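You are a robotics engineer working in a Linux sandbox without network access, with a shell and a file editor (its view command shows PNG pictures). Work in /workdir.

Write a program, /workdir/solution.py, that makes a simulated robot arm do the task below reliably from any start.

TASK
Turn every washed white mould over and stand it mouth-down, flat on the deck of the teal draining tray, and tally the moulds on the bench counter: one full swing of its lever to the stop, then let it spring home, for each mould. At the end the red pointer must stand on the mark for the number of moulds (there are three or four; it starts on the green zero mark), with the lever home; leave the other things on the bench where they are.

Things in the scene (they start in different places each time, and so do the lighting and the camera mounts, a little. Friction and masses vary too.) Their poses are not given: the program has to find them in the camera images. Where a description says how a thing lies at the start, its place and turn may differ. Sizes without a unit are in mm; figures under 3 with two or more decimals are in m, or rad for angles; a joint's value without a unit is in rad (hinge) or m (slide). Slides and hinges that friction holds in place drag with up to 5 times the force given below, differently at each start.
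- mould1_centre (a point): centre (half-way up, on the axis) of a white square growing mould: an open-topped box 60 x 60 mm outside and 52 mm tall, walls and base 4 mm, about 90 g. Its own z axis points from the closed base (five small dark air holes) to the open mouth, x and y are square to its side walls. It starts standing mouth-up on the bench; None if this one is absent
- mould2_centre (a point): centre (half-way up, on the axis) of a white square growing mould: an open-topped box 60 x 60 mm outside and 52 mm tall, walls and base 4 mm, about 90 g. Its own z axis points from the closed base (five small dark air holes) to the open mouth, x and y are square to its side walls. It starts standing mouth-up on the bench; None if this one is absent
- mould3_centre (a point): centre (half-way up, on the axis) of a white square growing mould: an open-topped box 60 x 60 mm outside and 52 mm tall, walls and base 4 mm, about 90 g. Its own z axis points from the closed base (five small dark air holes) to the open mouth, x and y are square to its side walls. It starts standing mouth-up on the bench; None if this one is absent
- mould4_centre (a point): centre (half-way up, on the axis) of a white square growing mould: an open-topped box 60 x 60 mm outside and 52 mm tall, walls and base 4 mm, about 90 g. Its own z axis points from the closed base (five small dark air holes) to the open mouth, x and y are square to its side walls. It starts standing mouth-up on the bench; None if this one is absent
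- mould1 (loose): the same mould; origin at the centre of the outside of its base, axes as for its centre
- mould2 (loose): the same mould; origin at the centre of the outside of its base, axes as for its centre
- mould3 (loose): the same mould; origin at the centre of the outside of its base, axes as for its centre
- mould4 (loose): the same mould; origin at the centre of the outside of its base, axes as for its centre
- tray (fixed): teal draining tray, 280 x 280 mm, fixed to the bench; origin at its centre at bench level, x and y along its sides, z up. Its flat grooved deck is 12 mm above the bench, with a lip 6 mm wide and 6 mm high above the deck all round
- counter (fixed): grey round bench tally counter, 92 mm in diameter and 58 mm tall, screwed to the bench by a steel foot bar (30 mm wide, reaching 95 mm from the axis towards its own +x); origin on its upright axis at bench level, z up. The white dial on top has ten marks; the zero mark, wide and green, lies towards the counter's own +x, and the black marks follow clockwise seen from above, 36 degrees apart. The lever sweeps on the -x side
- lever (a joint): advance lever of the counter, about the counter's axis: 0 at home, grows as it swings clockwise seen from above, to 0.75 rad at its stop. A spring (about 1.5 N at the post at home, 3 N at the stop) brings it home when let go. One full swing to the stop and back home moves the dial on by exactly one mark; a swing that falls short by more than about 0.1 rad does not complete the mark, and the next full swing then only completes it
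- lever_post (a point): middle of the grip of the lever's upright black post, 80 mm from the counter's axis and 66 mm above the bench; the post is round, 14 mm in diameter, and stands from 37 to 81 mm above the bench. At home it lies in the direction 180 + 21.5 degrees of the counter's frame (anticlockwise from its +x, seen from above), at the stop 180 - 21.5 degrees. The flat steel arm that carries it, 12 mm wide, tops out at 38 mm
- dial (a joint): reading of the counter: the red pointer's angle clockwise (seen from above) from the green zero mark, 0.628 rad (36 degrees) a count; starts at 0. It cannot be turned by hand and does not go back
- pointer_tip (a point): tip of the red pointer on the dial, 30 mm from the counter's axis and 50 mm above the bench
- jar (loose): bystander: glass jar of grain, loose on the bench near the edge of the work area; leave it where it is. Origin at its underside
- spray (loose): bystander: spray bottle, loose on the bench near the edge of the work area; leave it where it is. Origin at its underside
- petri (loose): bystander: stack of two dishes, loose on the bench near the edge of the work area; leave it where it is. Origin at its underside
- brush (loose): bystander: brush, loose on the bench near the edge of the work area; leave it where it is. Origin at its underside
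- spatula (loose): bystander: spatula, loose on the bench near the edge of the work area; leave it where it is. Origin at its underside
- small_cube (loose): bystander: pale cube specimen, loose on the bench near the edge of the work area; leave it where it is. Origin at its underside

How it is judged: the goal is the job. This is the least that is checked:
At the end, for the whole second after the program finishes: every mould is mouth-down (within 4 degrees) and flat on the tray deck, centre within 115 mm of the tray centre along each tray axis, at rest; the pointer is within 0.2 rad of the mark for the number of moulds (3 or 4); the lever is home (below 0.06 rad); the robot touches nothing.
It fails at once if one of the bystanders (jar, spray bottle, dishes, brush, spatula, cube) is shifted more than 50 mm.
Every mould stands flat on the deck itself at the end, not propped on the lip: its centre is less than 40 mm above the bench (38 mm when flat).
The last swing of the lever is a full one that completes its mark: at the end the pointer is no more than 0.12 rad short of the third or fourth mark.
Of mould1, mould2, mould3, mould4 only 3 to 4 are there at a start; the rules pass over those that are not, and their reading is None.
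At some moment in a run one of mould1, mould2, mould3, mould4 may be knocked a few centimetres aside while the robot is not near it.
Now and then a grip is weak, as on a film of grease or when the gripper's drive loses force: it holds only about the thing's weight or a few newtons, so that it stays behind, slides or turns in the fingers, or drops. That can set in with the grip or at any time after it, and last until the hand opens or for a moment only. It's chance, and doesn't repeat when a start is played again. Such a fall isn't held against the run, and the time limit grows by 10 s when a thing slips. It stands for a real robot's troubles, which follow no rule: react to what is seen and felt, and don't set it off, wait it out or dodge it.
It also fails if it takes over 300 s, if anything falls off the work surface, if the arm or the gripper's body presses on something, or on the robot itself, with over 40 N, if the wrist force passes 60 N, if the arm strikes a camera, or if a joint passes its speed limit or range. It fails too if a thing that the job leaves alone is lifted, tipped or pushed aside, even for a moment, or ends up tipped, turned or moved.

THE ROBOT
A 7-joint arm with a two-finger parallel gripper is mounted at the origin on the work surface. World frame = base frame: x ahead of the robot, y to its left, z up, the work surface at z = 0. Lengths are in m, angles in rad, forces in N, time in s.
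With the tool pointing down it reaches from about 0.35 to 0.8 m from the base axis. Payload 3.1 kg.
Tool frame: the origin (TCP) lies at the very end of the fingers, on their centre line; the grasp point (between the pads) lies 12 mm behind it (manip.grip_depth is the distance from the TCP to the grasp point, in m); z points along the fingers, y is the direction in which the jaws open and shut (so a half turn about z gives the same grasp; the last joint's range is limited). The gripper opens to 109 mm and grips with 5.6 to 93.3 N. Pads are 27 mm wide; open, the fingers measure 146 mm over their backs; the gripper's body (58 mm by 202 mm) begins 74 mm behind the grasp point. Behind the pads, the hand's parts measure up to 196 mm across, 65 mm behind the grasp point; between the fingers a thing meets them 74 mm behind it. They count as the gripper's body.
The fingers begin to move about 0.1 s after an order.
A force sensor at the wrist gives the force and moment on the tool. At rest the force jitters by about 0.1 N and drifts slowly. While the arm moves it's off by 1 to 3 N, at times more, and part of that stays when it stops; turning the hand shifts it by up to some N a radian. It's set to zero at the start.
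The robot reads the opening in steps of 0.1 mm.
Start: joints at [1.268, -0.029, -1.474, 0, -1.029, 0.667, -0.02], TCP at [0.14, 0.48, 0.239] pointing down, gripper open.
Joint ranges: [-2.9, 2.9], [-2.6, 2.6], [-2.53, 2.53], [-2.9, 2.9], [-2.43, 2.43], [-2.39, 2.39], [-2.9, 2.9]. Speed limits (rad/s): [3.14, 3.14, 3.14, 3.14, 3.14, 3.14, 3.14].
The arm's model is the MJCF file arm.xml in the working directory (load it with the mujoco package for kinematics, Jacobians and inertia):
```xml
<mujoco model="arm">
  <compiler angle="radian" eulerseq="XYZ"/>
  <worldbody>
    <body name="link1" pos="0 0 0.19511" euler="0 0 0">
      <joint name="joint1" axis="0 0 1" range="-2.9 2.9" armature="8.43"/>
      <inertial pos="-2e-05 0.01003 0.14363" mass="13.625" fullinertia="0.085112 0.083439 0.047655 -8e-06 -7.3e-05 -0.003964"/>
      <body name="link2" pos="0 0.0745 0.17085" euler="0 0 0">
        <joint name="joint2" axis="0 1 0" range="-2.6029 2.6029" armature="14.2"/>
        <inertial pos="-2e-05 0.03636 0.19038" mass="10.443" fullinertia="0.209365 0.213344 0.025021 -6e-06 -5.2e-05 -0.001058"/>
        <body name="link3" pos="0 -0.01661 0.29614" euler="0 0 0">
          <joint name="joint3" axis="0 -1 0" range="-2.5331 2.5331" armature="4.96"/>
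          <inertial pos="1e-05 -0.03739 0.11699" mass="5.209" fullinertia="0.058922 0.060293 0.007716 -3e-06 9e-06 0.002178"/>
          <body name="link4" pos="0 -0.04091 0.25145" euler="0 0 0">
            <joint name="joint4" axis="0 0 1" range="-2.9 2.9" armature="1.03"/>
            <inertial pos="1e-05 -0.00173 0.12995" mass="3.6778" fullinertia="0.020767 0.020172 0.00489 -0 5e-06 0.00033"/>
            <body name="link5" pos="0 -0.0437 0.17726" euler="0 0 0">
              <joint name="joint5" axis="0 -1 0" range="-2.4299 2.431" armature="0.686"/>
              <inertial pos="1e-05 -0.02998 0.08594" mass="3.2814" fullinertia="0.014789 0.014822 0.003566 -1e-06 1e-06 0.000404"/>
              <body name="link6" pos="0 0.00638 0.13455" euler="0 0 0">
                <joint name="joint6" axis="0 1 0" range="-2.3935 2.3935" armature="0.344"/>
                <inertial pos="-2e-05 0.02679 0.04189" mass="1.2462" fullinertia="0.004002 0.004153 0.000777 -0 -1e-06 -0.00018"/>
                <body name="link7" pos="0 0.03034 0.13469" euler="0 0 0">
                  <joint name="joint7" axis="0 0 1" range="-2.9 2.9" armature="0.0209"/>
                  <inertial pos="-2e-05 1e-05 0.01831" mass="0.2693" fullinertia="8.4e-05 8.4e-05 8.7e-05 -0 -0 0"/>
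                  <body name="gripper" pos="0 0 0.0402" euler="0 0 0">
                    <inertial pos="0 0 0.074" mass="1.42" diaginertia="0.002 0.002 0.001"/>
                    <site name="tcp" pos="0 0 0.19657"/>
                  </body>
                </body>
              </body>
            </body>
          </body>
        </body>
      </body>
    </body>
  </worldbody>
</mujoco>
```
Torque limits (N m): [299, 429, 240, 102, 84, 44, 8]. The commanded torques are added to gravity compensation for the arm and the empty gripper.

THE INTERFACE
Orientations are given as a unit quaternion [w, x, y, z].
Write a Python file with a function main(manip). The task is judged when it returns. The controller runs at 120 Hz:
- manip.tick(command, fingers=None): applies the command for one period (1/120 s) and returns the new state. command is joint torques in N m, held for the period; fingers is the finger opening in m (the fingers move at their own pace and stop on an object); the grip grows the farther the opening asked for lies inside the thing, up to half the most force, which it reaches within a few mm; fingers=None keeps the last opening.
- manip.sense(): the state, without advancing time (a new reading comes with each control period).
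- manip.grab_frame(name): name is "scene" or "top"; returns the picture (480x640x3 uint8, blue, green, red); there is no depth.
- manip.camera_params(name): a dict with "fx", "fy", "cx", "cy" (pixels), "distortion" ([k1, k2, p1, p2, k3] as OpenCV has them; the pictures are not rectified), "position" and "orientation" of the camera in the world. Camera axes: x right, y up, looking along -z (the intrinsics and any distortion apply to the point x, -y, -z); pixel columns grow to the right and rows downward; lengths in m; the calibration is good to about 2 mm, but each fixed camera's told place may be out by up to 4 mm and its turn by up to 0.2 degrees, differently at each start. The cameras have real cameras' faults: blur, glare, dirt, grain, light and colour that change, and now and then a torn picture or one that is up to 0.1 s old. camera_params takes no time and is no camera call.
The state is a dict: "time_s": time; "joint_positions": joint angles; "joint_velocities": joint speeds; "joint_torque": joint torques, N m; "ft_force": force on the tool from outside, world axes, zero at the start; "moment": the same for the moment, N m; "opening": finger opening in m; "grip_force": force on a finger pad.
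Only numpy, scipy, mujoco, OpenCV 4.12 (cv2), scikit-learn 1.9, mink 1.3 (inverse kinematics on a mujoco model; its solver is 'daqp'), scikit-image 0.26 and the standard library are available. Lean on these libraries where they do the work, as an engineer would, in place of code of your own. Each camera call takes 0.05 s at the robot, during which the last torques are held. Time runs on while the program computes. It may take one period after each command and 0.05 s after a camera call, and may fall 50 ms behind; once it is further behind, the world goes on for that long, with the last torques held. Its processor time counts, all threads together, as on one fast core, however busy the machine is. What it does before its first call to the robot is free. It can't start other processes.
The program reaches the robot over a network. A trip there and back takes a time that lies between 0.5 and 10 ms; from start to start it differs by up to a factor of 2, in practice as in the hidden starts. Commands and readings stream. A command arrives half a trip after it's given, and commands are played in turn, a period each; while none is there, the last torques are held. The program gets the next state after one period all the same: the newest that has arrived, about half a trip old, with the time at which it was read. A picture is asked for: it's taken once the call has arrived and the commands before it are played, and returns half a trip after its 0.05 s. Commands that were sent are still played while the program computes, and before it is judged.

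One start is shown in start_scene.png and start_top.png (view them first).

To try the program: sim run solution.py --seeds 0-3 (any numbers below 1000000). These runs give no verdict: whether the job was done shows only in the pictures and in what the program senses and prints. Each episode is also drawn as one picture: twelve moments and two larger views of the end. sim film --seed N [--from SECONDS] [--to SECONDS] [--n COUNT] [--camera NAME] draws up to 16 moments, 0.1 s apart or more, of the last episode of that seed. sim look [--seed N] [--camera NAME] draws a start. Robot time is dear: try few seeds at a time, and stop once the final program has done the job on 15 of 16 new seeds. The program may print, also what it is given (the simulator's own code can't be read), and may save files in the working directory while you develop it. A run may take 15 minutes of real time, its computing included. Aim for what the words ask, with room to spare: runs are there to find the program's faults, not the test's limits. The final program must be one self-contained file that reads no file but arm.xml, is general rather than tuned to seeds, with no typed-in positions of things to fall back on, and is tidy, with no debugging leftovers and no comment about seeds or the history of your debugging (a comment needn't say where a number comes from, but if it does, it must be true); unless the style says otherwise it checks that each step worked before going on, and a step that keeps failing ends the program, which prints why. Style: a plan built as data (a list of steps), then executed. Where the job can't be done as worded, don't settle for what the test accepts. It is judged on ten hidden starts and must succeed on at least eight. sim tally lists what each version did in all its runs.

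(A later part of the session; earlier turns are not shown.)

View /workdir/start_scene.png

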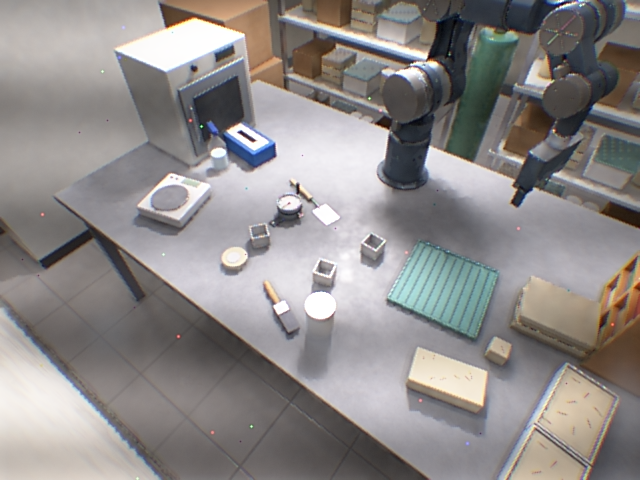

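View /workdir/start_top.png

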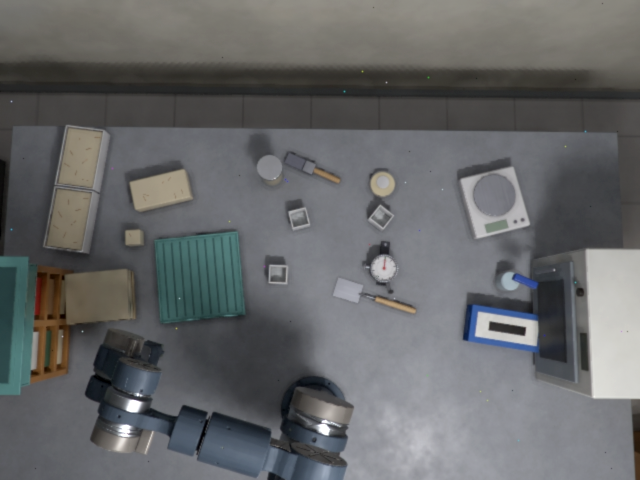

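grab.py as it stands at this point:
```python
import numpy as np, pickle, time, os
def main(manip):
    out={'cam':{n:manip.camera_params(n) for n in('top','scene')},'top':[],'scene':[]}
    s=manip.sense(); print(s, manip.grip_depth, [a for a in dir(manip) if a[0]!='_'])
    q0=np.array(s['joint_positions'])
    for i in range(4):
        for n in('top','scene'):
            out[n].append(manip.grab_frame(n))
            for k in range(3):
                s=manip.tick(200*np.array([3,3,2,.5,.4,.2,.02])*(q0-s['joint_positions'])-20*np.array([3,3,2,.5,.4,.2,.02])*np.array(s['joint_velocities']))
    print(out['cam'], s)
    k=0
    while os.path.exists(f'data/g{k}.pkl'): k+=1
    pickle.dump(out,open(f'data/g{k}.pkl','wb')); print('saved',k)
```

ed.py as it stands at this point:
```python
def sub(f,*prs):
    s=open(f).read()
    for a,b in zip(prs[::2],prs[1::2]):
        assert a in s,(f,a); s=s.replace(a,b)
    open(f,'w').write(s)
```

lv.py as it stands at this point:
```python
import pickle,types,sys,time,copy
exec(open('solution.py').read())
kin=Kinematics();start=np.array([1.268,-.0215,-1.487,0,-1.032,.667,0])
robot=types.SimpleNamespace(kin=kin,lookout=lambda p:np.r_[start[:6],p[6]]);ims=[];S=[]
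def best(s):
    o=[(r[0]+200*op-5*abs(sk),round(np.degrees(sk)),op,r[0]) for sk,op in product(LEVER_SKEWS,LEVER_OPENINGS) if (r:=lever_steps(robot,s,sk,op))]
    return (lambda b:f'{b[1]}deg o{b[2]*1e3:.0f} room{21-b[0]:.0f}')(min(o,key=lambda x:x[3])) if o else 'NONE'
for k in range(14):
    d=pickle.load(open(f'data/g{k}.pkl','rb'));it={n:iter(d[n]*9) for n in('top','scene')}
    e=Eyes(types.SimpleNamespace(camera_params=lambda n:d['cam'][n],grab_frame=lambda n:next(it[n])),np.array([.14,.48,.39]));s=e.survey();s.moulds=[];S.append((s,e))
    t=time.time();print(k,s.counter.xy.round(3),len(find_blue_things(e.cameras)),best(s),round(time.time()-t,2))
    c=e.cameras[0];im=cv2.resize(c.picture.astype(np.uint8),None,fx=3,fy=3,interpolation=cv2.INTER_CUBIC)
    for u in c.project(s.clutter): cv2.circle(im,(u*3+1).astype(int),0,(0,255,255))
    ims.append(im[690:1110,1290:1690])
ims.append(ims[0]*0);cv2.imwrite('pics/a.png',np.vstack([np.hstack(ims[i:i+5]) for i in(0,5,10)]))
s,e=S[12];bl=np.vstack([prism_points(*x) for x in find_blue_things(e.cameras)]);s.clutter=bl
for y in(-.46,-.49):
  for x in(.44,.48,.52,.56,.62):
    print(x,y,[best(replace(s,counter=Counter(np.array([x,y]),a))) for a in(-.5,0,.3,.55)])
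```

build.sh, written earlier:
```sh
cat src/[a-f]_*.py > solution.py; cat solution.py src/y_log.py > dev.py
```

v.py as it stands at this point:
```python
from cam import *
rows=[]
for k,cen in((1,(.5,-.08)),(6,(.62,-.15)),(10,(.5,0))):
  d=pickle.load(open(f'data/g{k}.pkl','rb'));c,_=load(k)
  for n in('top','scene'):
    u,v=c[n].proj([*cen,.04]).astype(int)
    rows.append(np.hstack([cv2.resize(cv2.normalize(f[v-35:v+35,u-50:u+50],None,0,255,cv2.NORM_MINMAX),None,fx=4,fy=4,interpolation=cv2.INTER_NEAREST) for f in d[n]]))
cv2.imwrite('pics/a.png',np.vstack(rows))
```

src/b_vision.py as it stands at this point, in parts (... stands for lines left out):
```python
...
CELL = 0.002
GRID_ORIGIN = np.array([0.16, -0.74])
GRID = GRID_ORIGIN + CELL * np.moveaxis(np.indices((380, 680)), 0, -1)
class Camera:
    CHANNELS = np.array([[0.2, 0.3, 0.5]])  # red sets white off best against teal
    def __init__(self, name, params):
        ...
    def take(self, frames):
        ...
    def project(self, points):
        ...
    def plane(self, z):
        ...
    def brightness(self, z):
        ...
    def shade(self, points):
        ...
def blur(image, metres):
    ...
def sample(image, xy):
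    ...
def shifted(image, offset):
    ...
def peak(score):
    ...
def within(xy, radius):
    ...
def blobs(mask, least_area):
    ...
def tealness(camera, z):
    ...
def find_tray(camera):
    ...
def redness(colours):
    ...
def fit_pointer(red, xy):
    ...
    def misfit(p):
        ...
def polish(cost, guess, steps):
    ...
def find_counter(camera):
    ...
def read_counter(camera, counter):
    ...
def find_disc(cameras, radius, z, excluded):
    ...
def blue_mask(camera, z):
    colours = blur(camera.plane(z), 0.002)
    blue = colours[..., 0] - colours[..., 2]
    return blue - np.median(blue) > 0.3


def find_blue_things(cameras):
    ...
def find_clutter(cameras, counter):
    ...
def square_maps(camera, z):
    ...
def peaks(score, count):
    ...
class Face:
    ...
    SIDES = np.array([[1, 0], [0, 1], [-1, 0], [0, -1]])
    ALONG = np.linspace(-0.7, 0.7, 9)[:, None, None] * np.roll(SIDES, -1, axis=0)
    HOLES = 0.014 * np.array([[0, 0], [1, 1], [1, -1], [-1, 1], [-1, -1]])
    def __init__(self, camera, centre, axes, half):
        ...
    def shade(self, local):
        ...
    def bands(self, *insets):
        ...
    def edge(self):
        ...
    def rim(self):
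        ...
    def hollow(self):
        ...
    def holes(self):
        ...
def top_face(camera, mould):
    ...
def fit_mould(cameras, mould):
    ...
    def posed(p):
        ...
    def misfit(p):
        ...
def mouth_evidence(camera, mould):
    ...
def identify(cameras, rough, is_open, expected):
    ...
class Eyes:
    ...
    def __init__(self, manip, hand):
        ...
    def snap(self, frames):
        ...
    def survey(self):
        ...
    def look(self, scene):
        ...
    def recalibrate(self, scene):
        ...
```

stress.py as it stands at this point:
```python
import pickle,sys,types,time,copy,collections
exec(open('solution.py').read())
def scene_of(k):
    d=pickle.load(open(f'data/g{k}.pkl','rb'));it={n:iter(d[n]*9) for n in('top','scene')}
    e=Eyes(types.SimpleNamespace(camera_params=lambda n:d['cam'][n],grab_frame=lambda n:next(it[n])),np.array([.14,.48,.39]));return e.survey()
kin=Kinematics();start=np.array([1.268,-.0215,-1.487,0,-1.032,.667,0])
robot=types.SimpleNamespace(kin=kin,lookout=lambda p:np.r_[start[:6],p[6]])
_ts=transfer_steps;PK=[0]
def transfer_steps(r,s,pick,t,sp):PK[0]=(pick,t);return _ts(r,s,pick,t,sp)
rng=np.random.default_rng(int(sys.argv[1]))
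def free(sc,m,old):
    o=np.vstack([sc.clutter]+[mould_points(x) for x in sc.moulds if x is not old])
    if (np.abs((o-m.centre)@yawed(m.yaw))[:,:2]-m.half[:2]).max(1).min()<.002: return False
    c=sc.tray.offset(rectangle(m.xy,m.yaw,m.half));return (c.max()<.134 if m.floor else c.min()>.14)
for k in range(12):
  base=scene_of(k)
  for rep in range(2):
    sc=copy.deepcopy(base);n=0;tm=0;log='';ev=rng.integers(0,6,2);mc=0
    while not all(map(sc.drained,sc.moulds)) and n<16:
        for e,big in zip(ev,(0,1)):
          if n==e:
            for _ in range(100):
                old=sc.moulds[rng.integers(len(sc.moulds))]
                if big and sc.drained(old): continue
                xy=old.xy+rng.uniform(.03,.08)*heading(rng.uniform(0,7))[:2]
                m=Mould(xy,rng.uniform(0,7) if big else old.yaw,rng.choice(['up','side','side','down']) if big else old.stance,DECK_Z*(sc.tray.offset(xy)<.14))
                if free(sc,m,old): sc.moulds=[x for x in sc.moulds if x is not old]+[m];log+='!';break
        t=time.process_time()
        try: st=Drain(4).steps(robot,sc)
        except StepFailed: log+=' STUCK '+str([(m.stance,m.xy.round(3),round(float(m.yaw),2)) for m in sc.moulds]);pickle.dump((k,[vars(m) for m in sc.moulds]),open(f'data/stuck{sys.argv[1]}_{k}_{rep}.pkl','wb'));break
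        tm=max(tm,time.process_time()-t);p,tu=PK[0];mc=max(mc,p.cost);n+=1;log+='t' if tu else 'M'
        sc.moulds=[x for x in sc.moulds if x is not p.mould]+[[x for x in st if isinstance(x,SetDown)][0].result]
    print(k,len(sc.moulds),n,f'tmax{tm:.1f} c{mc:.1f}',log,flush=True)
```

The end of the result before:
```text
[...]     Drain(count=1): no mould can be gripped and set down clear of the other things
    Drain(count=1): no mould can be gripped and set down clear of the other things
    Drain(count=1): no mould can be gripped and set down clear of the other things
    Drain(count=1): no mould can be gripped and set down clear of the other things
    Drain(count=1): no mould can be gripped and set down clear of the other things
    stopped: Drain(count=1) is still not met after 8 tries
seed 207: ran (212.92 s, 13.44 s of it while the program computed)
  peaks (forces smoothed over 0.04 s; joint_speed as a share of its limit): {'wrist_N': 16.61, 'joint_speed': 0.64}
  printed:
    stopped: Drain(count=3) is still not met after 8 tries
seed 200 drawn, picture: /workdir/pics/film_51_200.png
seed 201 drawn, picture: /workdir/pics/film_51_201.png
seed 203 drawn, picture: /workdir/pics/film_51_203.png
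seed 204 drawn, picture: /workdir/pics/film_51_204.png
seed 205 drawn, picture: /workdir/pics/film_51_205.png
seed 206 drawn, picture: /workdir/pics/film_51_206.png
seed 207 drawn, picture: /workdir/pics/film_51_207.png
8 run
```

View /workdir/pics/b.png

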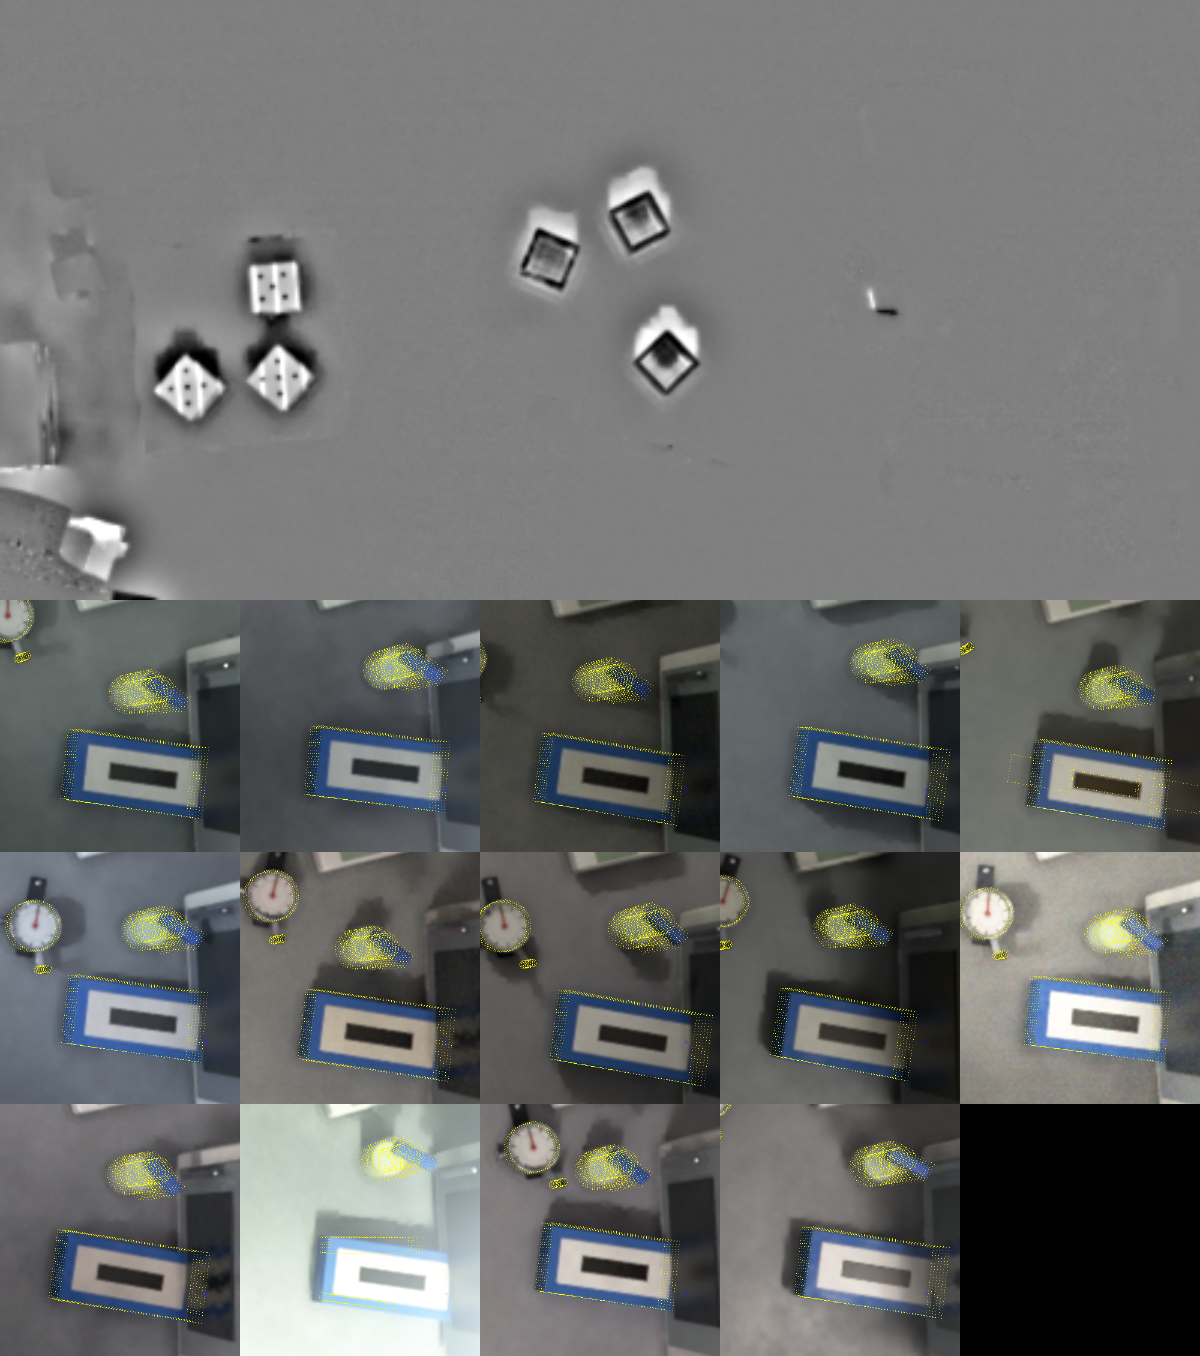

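```bash
cd /workdir; for s in 200 201 202 205 206 207; do sim run grab.py --seeds $s | grep saved; done; cat > ov.py <<'E'
import pickle,types,sys
exec(open('solution.py').read())
ims=[]
for k in map(int,sys.argv[1:]):
    d=pickle.load(open(f'data/g{k}.pkl','rb'));it={n:iter(d[n]*9) for n in('top','scene')}
    e=Eyes(types.SimpleNamespace(camera_params=lambda n:d['cam'][n],grab_frame=lambda n:next(it[n])),np.array([.14,.48,.39]));s=e.survey()
    c=e.cameras[0];im=cv2.resize(cv2.normalize(c.picture,None,0,255,cv2.NORM_MINMAX).astype(np.uint8),None,fx=1.5,fy=1.5,interpolation=cv2.INTER_CUBIC)
    for u in c.project(s.clutter): cv2.circle(im,(u*1.5).astype(int),0,(0,0,255))
    ims.append(im[190:570,170:830])
    col=blur(c.plane(.185),.002);col-=np.median(col,axis=(0,1));bg=np.minimum(col[...,0]-col[...,1],col[...,0]-col[...,2])
    head=within((.44,-.64),.06);rest=GRID[...,1]>-.46
    print(k,len(find_blue_things(e.cameras)),'head %.2f'%np.percentile(bg[head],92),'rest max %.2f p99.9 %.2f'%(blur(bg,.005)[rest&e.visible].max(),np.percentile(bg[rest&e.visible],99.9)),'arm %.2f'%blur(bg,.005)[rest].max())
while len(ims)%3: ims.append(ims[0]*0)
cv2.imwrite('pics/a.png',np.vstack([np.hstack(ims[i:i+3]) for i in range(0,len(ims),3)]))
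E
python ov.py $(seq 0 13); python ov.py $(seq 14 19)
```

View /workdir/pics/a.png

```text
    saved 14
    saved 15
    saved 16
    saved 17
    saved 18
    saved 19
0 4 head 0.54 rest max 0.44 p99.9 0.21 arm 0.44
1 4 head 0.50 rest max 0.43 p99.9 0.36 arm 0.43
2 8 head 0.63 rest max 0.47 p99.9 0.43 arm 0.47
3 4 head 0.49 rest max 0.39 p99.9 0.16 arm 0.39
4 4 head 0.52 rest max 0.27 p99.9 0.08 arm 0.27
5 4 head 0.53 rest max 0.40 p99.9 0.21 arm 0.40
6 8 head 0.53 rest max 0.32 p99.9 0.10 arm 0.32
7 4 head 0.57 rest max 0.38 p99.9 0.16 arm 0.38
8 4 head 0.55 rest max 0.46 p99.9 0.16 arm 0.46
9 4 head 0.46 rest max 0.40 p99.9 0.30 arm 0.40
10 4 head 0.51 rest max 0.49 p99.9 0.27 arm 0.49
11 5 head 0.33 rest max 0.16 p99.9 0.12 arm 0.16
12 4 head 0.53 rest max 0.25 p99.9 0.07 arm 0.25
13 4 head 0.49 rest max 0.38 p99.9 0.12 arm 0.38
14 7 head 0.58 rest max 0.39 p99.9 0.09 arm 0.39
15 8 head 0.50 rest max 0.44 p99.9 0.23 arm 0.44
16 4 head 0.58 rest max 0.47 p99.9 0.20 arm 0.47
17 4 head 0.52 rest max 0.39 p99.9 0.13 arm 0.39
18 5 head 0.55 rest max 0.38 p99.9 0.15 arm 0.38
19 5 head 0.49 rest max 0.35 p99.9 0.10 arm 0.35
```

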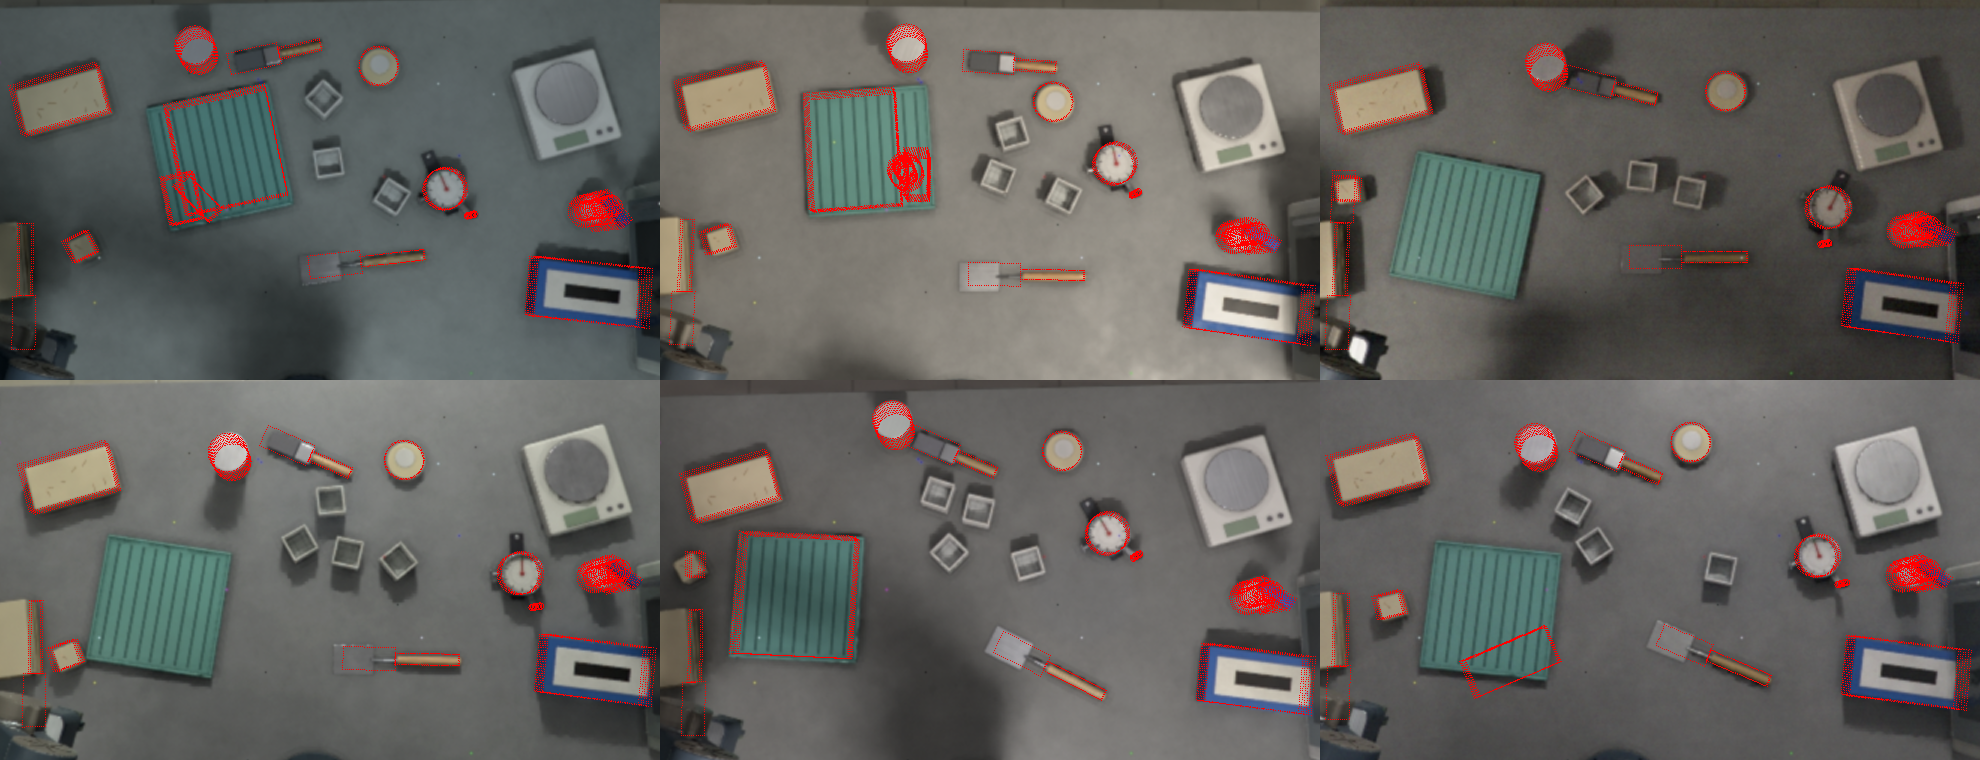

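```bash
cd /workdir; python - <<'E'
from ed import sub
sub('src/b_vision.py','''    colours = blur(camera.plane(z), 0.002)
    blue = colours[..., 0] - colours[..., 2]
    return blue - np.median(blue) > 0.3
''','''    """True for blue, not for teal or grey."""
    colours = blur(camera.plane(z), 0.002)
    blue, green, red = cv2.split(colours - np.median(colours[::4, ::4], axis=(0, 1)))
    return blue - np.maximum(green, red) > 0.2
''')
sub('stress.py',"for k in range(12):","for k in map(int,sys.argv[2:]):")
E
sh build.sh; python ov.py $(seq 0 19) | cut -d' ' -f1,2 | tr '\n' ';'; echo; python lv.py | head -14; python ov.py 0 2 4 6 9 11 14 15 16 17 18 19 >/dev/null
(OMP_NUM_THREADS=1 python stress.py 4 $(seq 0 6) > data/st1.txt & OMP_NUM_THREADS=1 python stress.py 5 $(seq 7 13) > data/st2.txt & OMP_NUM_THREADS=1 python stress.py 6 $(seq 14 19) > data/st3.txt & wait); cat data/st[123].txt | cut -c1-330
```

View /workdir/pics/a.png

```text
0 4;1 4;2 4;3 4;4 4;5 4;6 4;7 4;8 4;9 4;10 4;11 4;12 4;13 4;14 4;15 4;16 4;17 4;18 4;19 4;
0 [ 0.556 -0.395] 4 0deg o46 room21 0.55
1 [ 0.461 -0.274] 4 0deg o46 room21 0.4
2 [ 0.489 -0.345] 4 0deg o46 room21 0.4
3 [ 0.597 -0.294] 4 0deg o46 room21 0.4
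4 [ 0.562 -0.318] 4 0deg o46 room21 0.4
5 [ 0.441 -0.44 ] 4 20deg o46 room21 0.44
6 [ 0.523 -0.444] 4 20deg o46 room21 0.45
7 [ 0.464 -0.401] 4 0deg o46 room21 0.43
8 [ 0.509 -0.394] 4 0deg o46 room21 0.4
9 [ 0.472 -0.423] 4 0deg o46 room21 0.4
10 [ 0.637 -0.289] 4 0deg o46 room21 0.36
11 [ 0.595 -0.281] 4 0deg o46 room21 0.35
12 [ 0.495 -0.492] 4 55deg o32 room5 0.37
13 [ 0.592 -0.332] 4 0deg o46 room21 0.38
0 4 7 tmax0.9 c1.8 tttt!t!tt
0 4 8 tmax1.0 c1.7 !tt!ttttMt
1 4 7 tmax0.6 c2.3 !tttt!ttt
1 4 7 tmax0.8 c1.4 !ttt!tttt
2 3 5 tmax0.6 c1.5 !tt!Mtt
2 3 7 tmax0.6 c2.2 t!tttt!Mt
3 4 8 tmax0.8 c2.3 !t!ttttttt
3 4 7 tmax0.8 c2.1 t!t!ttttt
4 4 8 tmax0.8 c2.5 tt!ttt!Mtt
4 4 8 tmax0.8 c1.5 t!tttt!ttt
5 4 8 tmax0.8 c2.7 ttt!!tttMt
5 4 8 tmax0.9 c0.7 !tt!tttttt
6 3 5 tmax0.6 c1.5 tt!tt!M
6 3 6 tmax0.7 c1.5 !tt!tttt
7 4 8 tmax0.8 c0.0 tttt!!tttt
7 4 8 tmax1.1 c1.5 !!tttttttt
8 4 8 tmax0.8 c1.1 tttt!t!ttt
8 4 7 tmax0.7 c1.1 !tt!ttttt
9 3 5 tmax0.6 c1.5 ttt!t!M
9 3 5 tmax0.6 c0.9 ttt!t!t
10 4 7 tmax0.8 c1.5 t!tt!tMtt
10 4 8 tmax0.8 c1.9 t!tttt!Mtt
11 4 8 tmax0.8 c1.5 tt!!ttttMt
11 4 8 tmax0.8 c0.9 ttt!!ttttt
12 3 5 tmax0.7 c0.2 tttt!t
12 3 5 tmax0.7 c3.7 ttt!t!t
13 4 7 tmax0.8 c2.3 tt!M!tttt
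13 4 16 tmax0.9 c1.5 !tttt!ttMMMMMMMMMM
14 3 5 tmax0.6 c2.3 tt!t!tM
14 3 6 tmax0.6 c0.9 t!ttt!tt
15 3 6 tmax0.7 c1.6 !t!ttttt
15 3 6 tmax0.6 c2.1 t!tt!tMt
16 3 6 tmax0.6 c0.0 tt!ttt!t
16 3 6 tmax0.7 c0.0 tt!tt!tt
17 4 8 tmax0.8 c2.1 !ttt!ttttt
17 4 7 tmax0.8 c0.5 ttt!tt!tt
18 4 8 tmax0.7 c1.5 !ttttt!Mtt
18 4 7 tmax0.8 c1.5 tt!tt!ttt
19 3 7 tmax0.5 c2.4 tttt!!MMt
19 3 6 tmax0.6 c0.0 !tt!tttt
```

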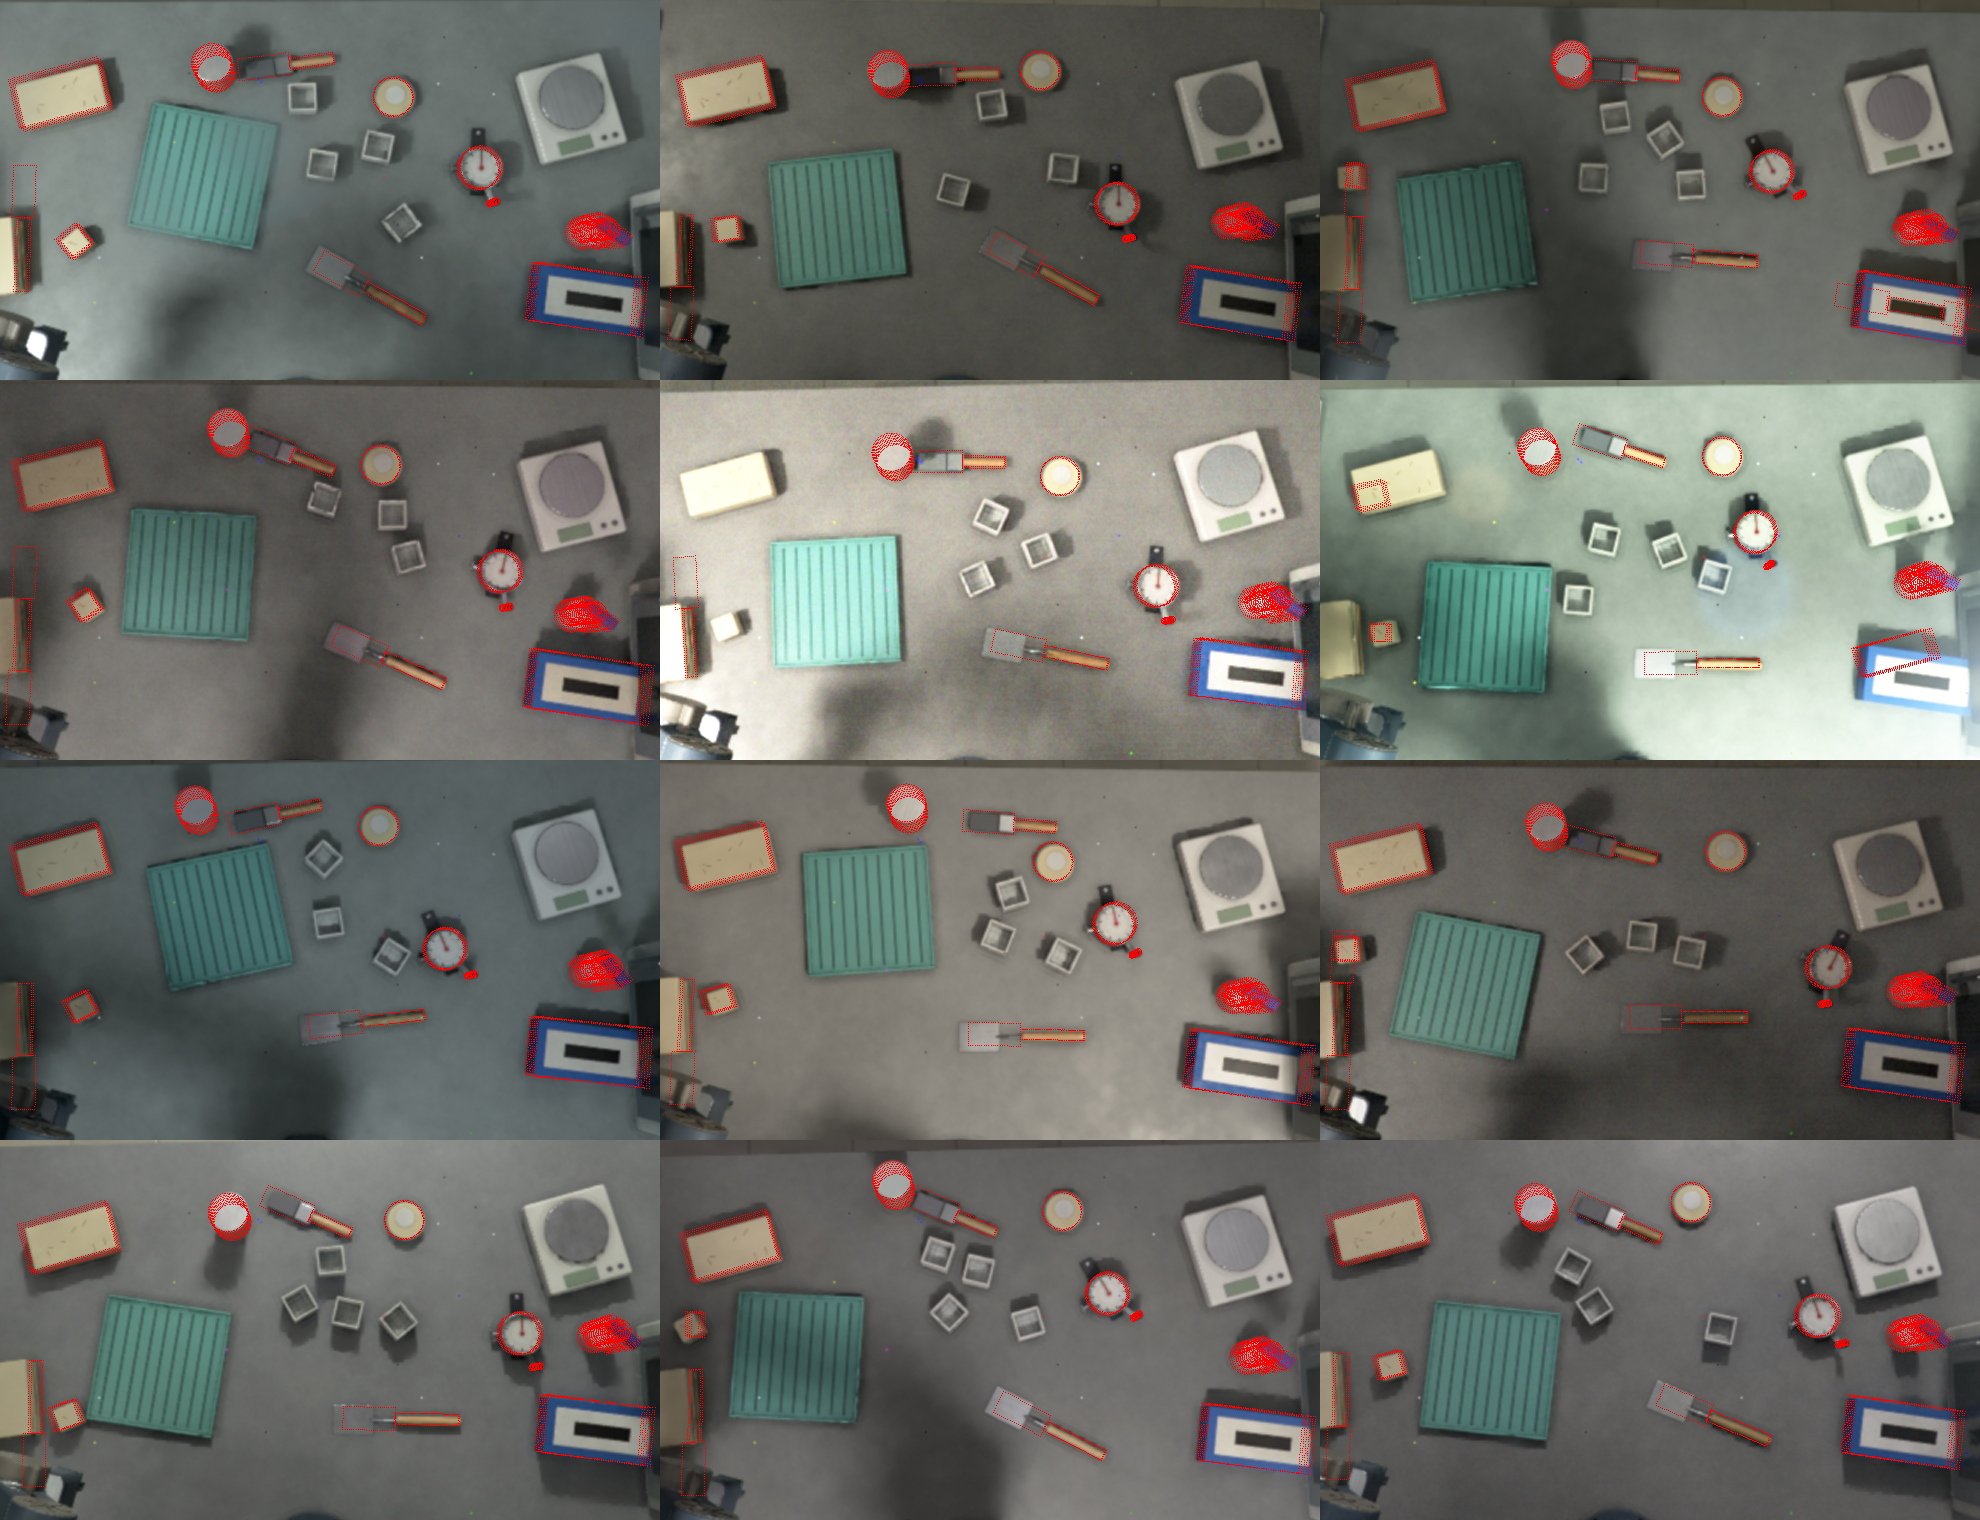

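```bash
cd /workdir; sed 's/^    print(k,len(sc.moulds),n/    if n>=16: pickle.dump((k,[vars(m) for m in sc.moulds]),open("data\/loop.pkl","wb"))\n&/' stress.py > st2.py; OMP_NUM_THREADS=1 python st2.py 5 $(seq 7 13) | tail -1; cat > lp.py <<'E'
import sys;sys.argv=['',0]
exec(open('stress.py').read())
k,ms=pickle.load(open('data/loop.pkl','rb'));sc=scene_of(k);sc.moulds=[Mould(**m) for m in ms];print(sc.tray)
for m in sc.moulds: print(m.stance,((m.xy-sc.tray.xy)@yawed(sc.tray.yaw)[:2,:2]).round(3),round(np.degrees(m.yaw-sc.tray.yaw)),sc.drained(m))
m=[m for m in sc.moulds if not sc.drained(m)][0]
for p in picks(kin,sc,m,True):
    print(np.degrees(p.tilt),p.opening,round(p.cost,1),[len(list(places(kin,sc,p,True,[sc.tray.spot(s) for s in S]))) for S in(TRAY_SLOTS,SPARE_SLOTS)])
E
python lp.py; sim run dev.py --seeds 202,205 | cut -c1-220
```

```text
13 4 16 tmax1.2 c1.5 !tttt!ttMMMMMMMMMM
Tray(xy=array([0.48533528, 0.35483536]), yaw=np.float64(1.6060758919310694))
down [-0.06 -0.06] 45 True
down [-0.004  0.051] 45 True
down [ 0.06 -0.06] 180 True
side [-0.428 -0.022] 0 False
45.0 0.092 0.0 [0, 0]
45.0 0.082 2.5 [0, 0]
45.0 0.072 5.0 [0, 0]
35.0 0.092 1.5 [0, 0]
35.0 0.082 4.0 [0, 0]
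35.0 0.072 6.5 [0, 0]
55.0 0.092 1.5 [0, 0]
55.0 0.082 4.0 [0, 0]
55.0 0.072 6.5 [0, 0]
seed 202: ran (144.15 s, 7.88 s of it while the program computed)
  peaks (forces smoothed over 0.04 s; joint_speed as a share of its limit): {'wrist_N': 13.23, 'joint_speed': 0.64}
  printed:
    rec 19
    t=2 up(515,72,40) up(554,-52,-8) up(519,-156,79) r=0.00  
    t=20 up(555,-55,-7) up(515,69,39) side(500,265,-55T) r=-0.01 exp side(500,265,-56T) [ 0.5 -2.9] [turn 45 o92 c0.0 n7] touch-2.0
    t=36 down(502,261,34T) up(514,71,40) up(554,-53,-7) r=-0.08 exp down(501,262,124T) [-1.9  0.3] [turn 45 o92 c0.0 n7] touch-3.2
    t=53 up(500,129,41) down(501,262,34T) side(405,404,-56T) r=-0.03 exp side(405,404,-56T) [-2.6 -0.2] [turn 45 o92 c0.0 n7] touch+0.5
    t=69 up(500,129,40) down(501,262,34T) down(404,405,33T) r=-0.06 exp down(404,405,124T) [-2.1  0.6] [turn 45 o92 c0.0 n7] touch-0.4
    t=87 down(501,262,35T) down(404,405,33T) side(553,-51,-101) r=-0.02 exp side(554,-52,-101) [-0.5 -0.6] [turn 45 o82 c4.9 n7] touch-0.7
    t=102 down(501,262,34T) down(521,382,78T) down(403,405,33T) r=-0.03 exp down(521,383,169T) [-2.1  0.7] [turn 45 o92 c0.0 n7] touch+0.0
    t=115 down(501,262,34T) down(521,382,79T) down(404,405,33T) r=0.92   skew=0 stop=0.729
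    t=129 down(501,262,34T) down(522,382,78T) down(404,405,33T) r=1.91   skew=0 stop=0.731
    t=143 down(501,262,34T) down(521,382,79T) down(404,405,33T) r=2.90   skew=0 stop=0.729
    done: 3 moulds mouth-down on the tray, counter at 2.90
seed 205: ran (276.17 s, 15.49 s of it while the program computed)
  peaks (forces smoothed over 0.04 s; joint_speed as a share of its limit): {'wrist_N': 15.58, 'joint_speed': 0.64}
  printed:
    rec 18
    t=2 up(541,-87,76) up(565,18,29) up(658,-53,4) up(520,-197,37) r=0.00  
    t=18 up(520,-197,37) up(541,-87,77) up(658,-53,4) side(705,-32,15) r=0.00 exp side(486,265,125T)  [turn 45 o92 c0.0 n8] touch-0.8
    t=36 side(486,265,-54T) up(543,-88,76) up(660,-54,4) side(706,-32,14) r=0.00 exp side(486,265,-55T) [ 2. -1.] [turn 45 o92 c0.0 n8] touch-0.8
    t=51 down(488,264,35T) up(660,-54,4) up(542,-88,76) side(707,-33,15) r=0.06 exp down(488,264,125T) [ 1.6 -1.6] [turn 45 o92 c0.0 n8] touch+0.5
    t=68 down(488,264,35T) side(390,403,-59T) up(660,-55,4) side(704,-19,-62) r=0.05 exp side(391,403,-55T) [ 2.5 -1.8] [turn 45 o92 c0.2 n8] touch+0.5
    CheckHold: the mould has slipped out of the fingers
    t=79 down(488,264,35T) up(660,-55,4) side(406,397,91T) side(702,-24,-56) r=0.00   [turn 45 o92 c0.2 n8]
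    t=95 down(488,264,35T) up(394,400,34T) up(660,-55,4) side(701,-23,-56) r=0.00 exp down(391,402,-55T) [ 2.5 -1.8] [turn 45 o92 c0.8 n8] touch-0.4
    t=111 down(489,264,35T) side(391,403,-58T) up(660,-55,4) side(702,-24,-57) r=0.02 exp side(391,402,-55T) [ 2.4 -2.1] [turn 45 o92 c0.0 n8] touch+4.2
    t=127 down(489,264,35T) up(660,-55,4) down(390,402,34T) side(704,-20,-58) r=0.02 exp down(391,402,125T) [ 3.2 -1.4] [turn 45 o92 c0.1 n8] touch+1.4
    Grip: no proper grip (fingers 35 mm apart)
    t=137 down(489,264,35T) up(672,-46,3) down(390,402,35T) side(583,193,44) r=0.01   [MOVE 0 o92 c11.9 n8]
    t=154 up(672,-46,3) down(489,264,35T) down(390,402,35T) side(509,378,-111T) r=0.01 exp down(509,381,-100T) [ 3.2 -1.4] [turn 45 o92 c3.1 n8] touch-5.1
    t=170 down(489,264,35T) down(390,402,34T) side(509,378,-110T) side(564,18,-99) r=0.02 exp side(565,18,-100) [ 2.6 -1.9] [turn 35 o92 c1.5 n8] touch-2.5
    t=185 down(489,263,35T) down(371,284,80T) down(390,402,35T) side(509,378,-111T) r=0.01 exp down(370,284,80T) [ 1.6 -2. ] [turn 45 o92 c0.0 n8] touch+0.3
    t=200 side(511,382,77T) down(488,263,35T) down(371,284,80T) down(390,402,35T) r=0.01 exp side(509,381,80T) [ 1.  -2.6] [MOVE 0 o92 c3.8 n8] touch-0.2
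    t=217 down(488,263,35T) down(510,381,80T) down(370,284,79T) down(390,402,36T) r=0.00 exp down(509,381,-100T) [ 1.2 -2.2] [turn 45 o92 c1.3 n8] touch-0.2
    t=231 down(488,263,35T) down(510,381,80T) down(370,284,80T) down(390,402,35T) r=1.03   skew=20 stop=0.814
    t=246 down(488,263,35T) down(510,381,80T) down(370,284,79T) down(390,402,35T) r=2.05   skew=20 stop=0.815
    t=260 down(488,263,35T) down(510,381,80T) down(370,284,80T) down(390,402,35T) r=3.05   skew=20 stop=0.815
    t=275 down(488,263,35T) down(510,381,80T) down(370,284,79T) down(390,402,35T) r=4.01   skew=20 stop=0.815
    done: 4 moulds mouth-down on the tray, counter at 4.01
seed 202 drawn, picture: /workdir/pics/film_59_202.png
seed 205 drawn, picture: /workdir/pics/film_59_205.png
2 run
```

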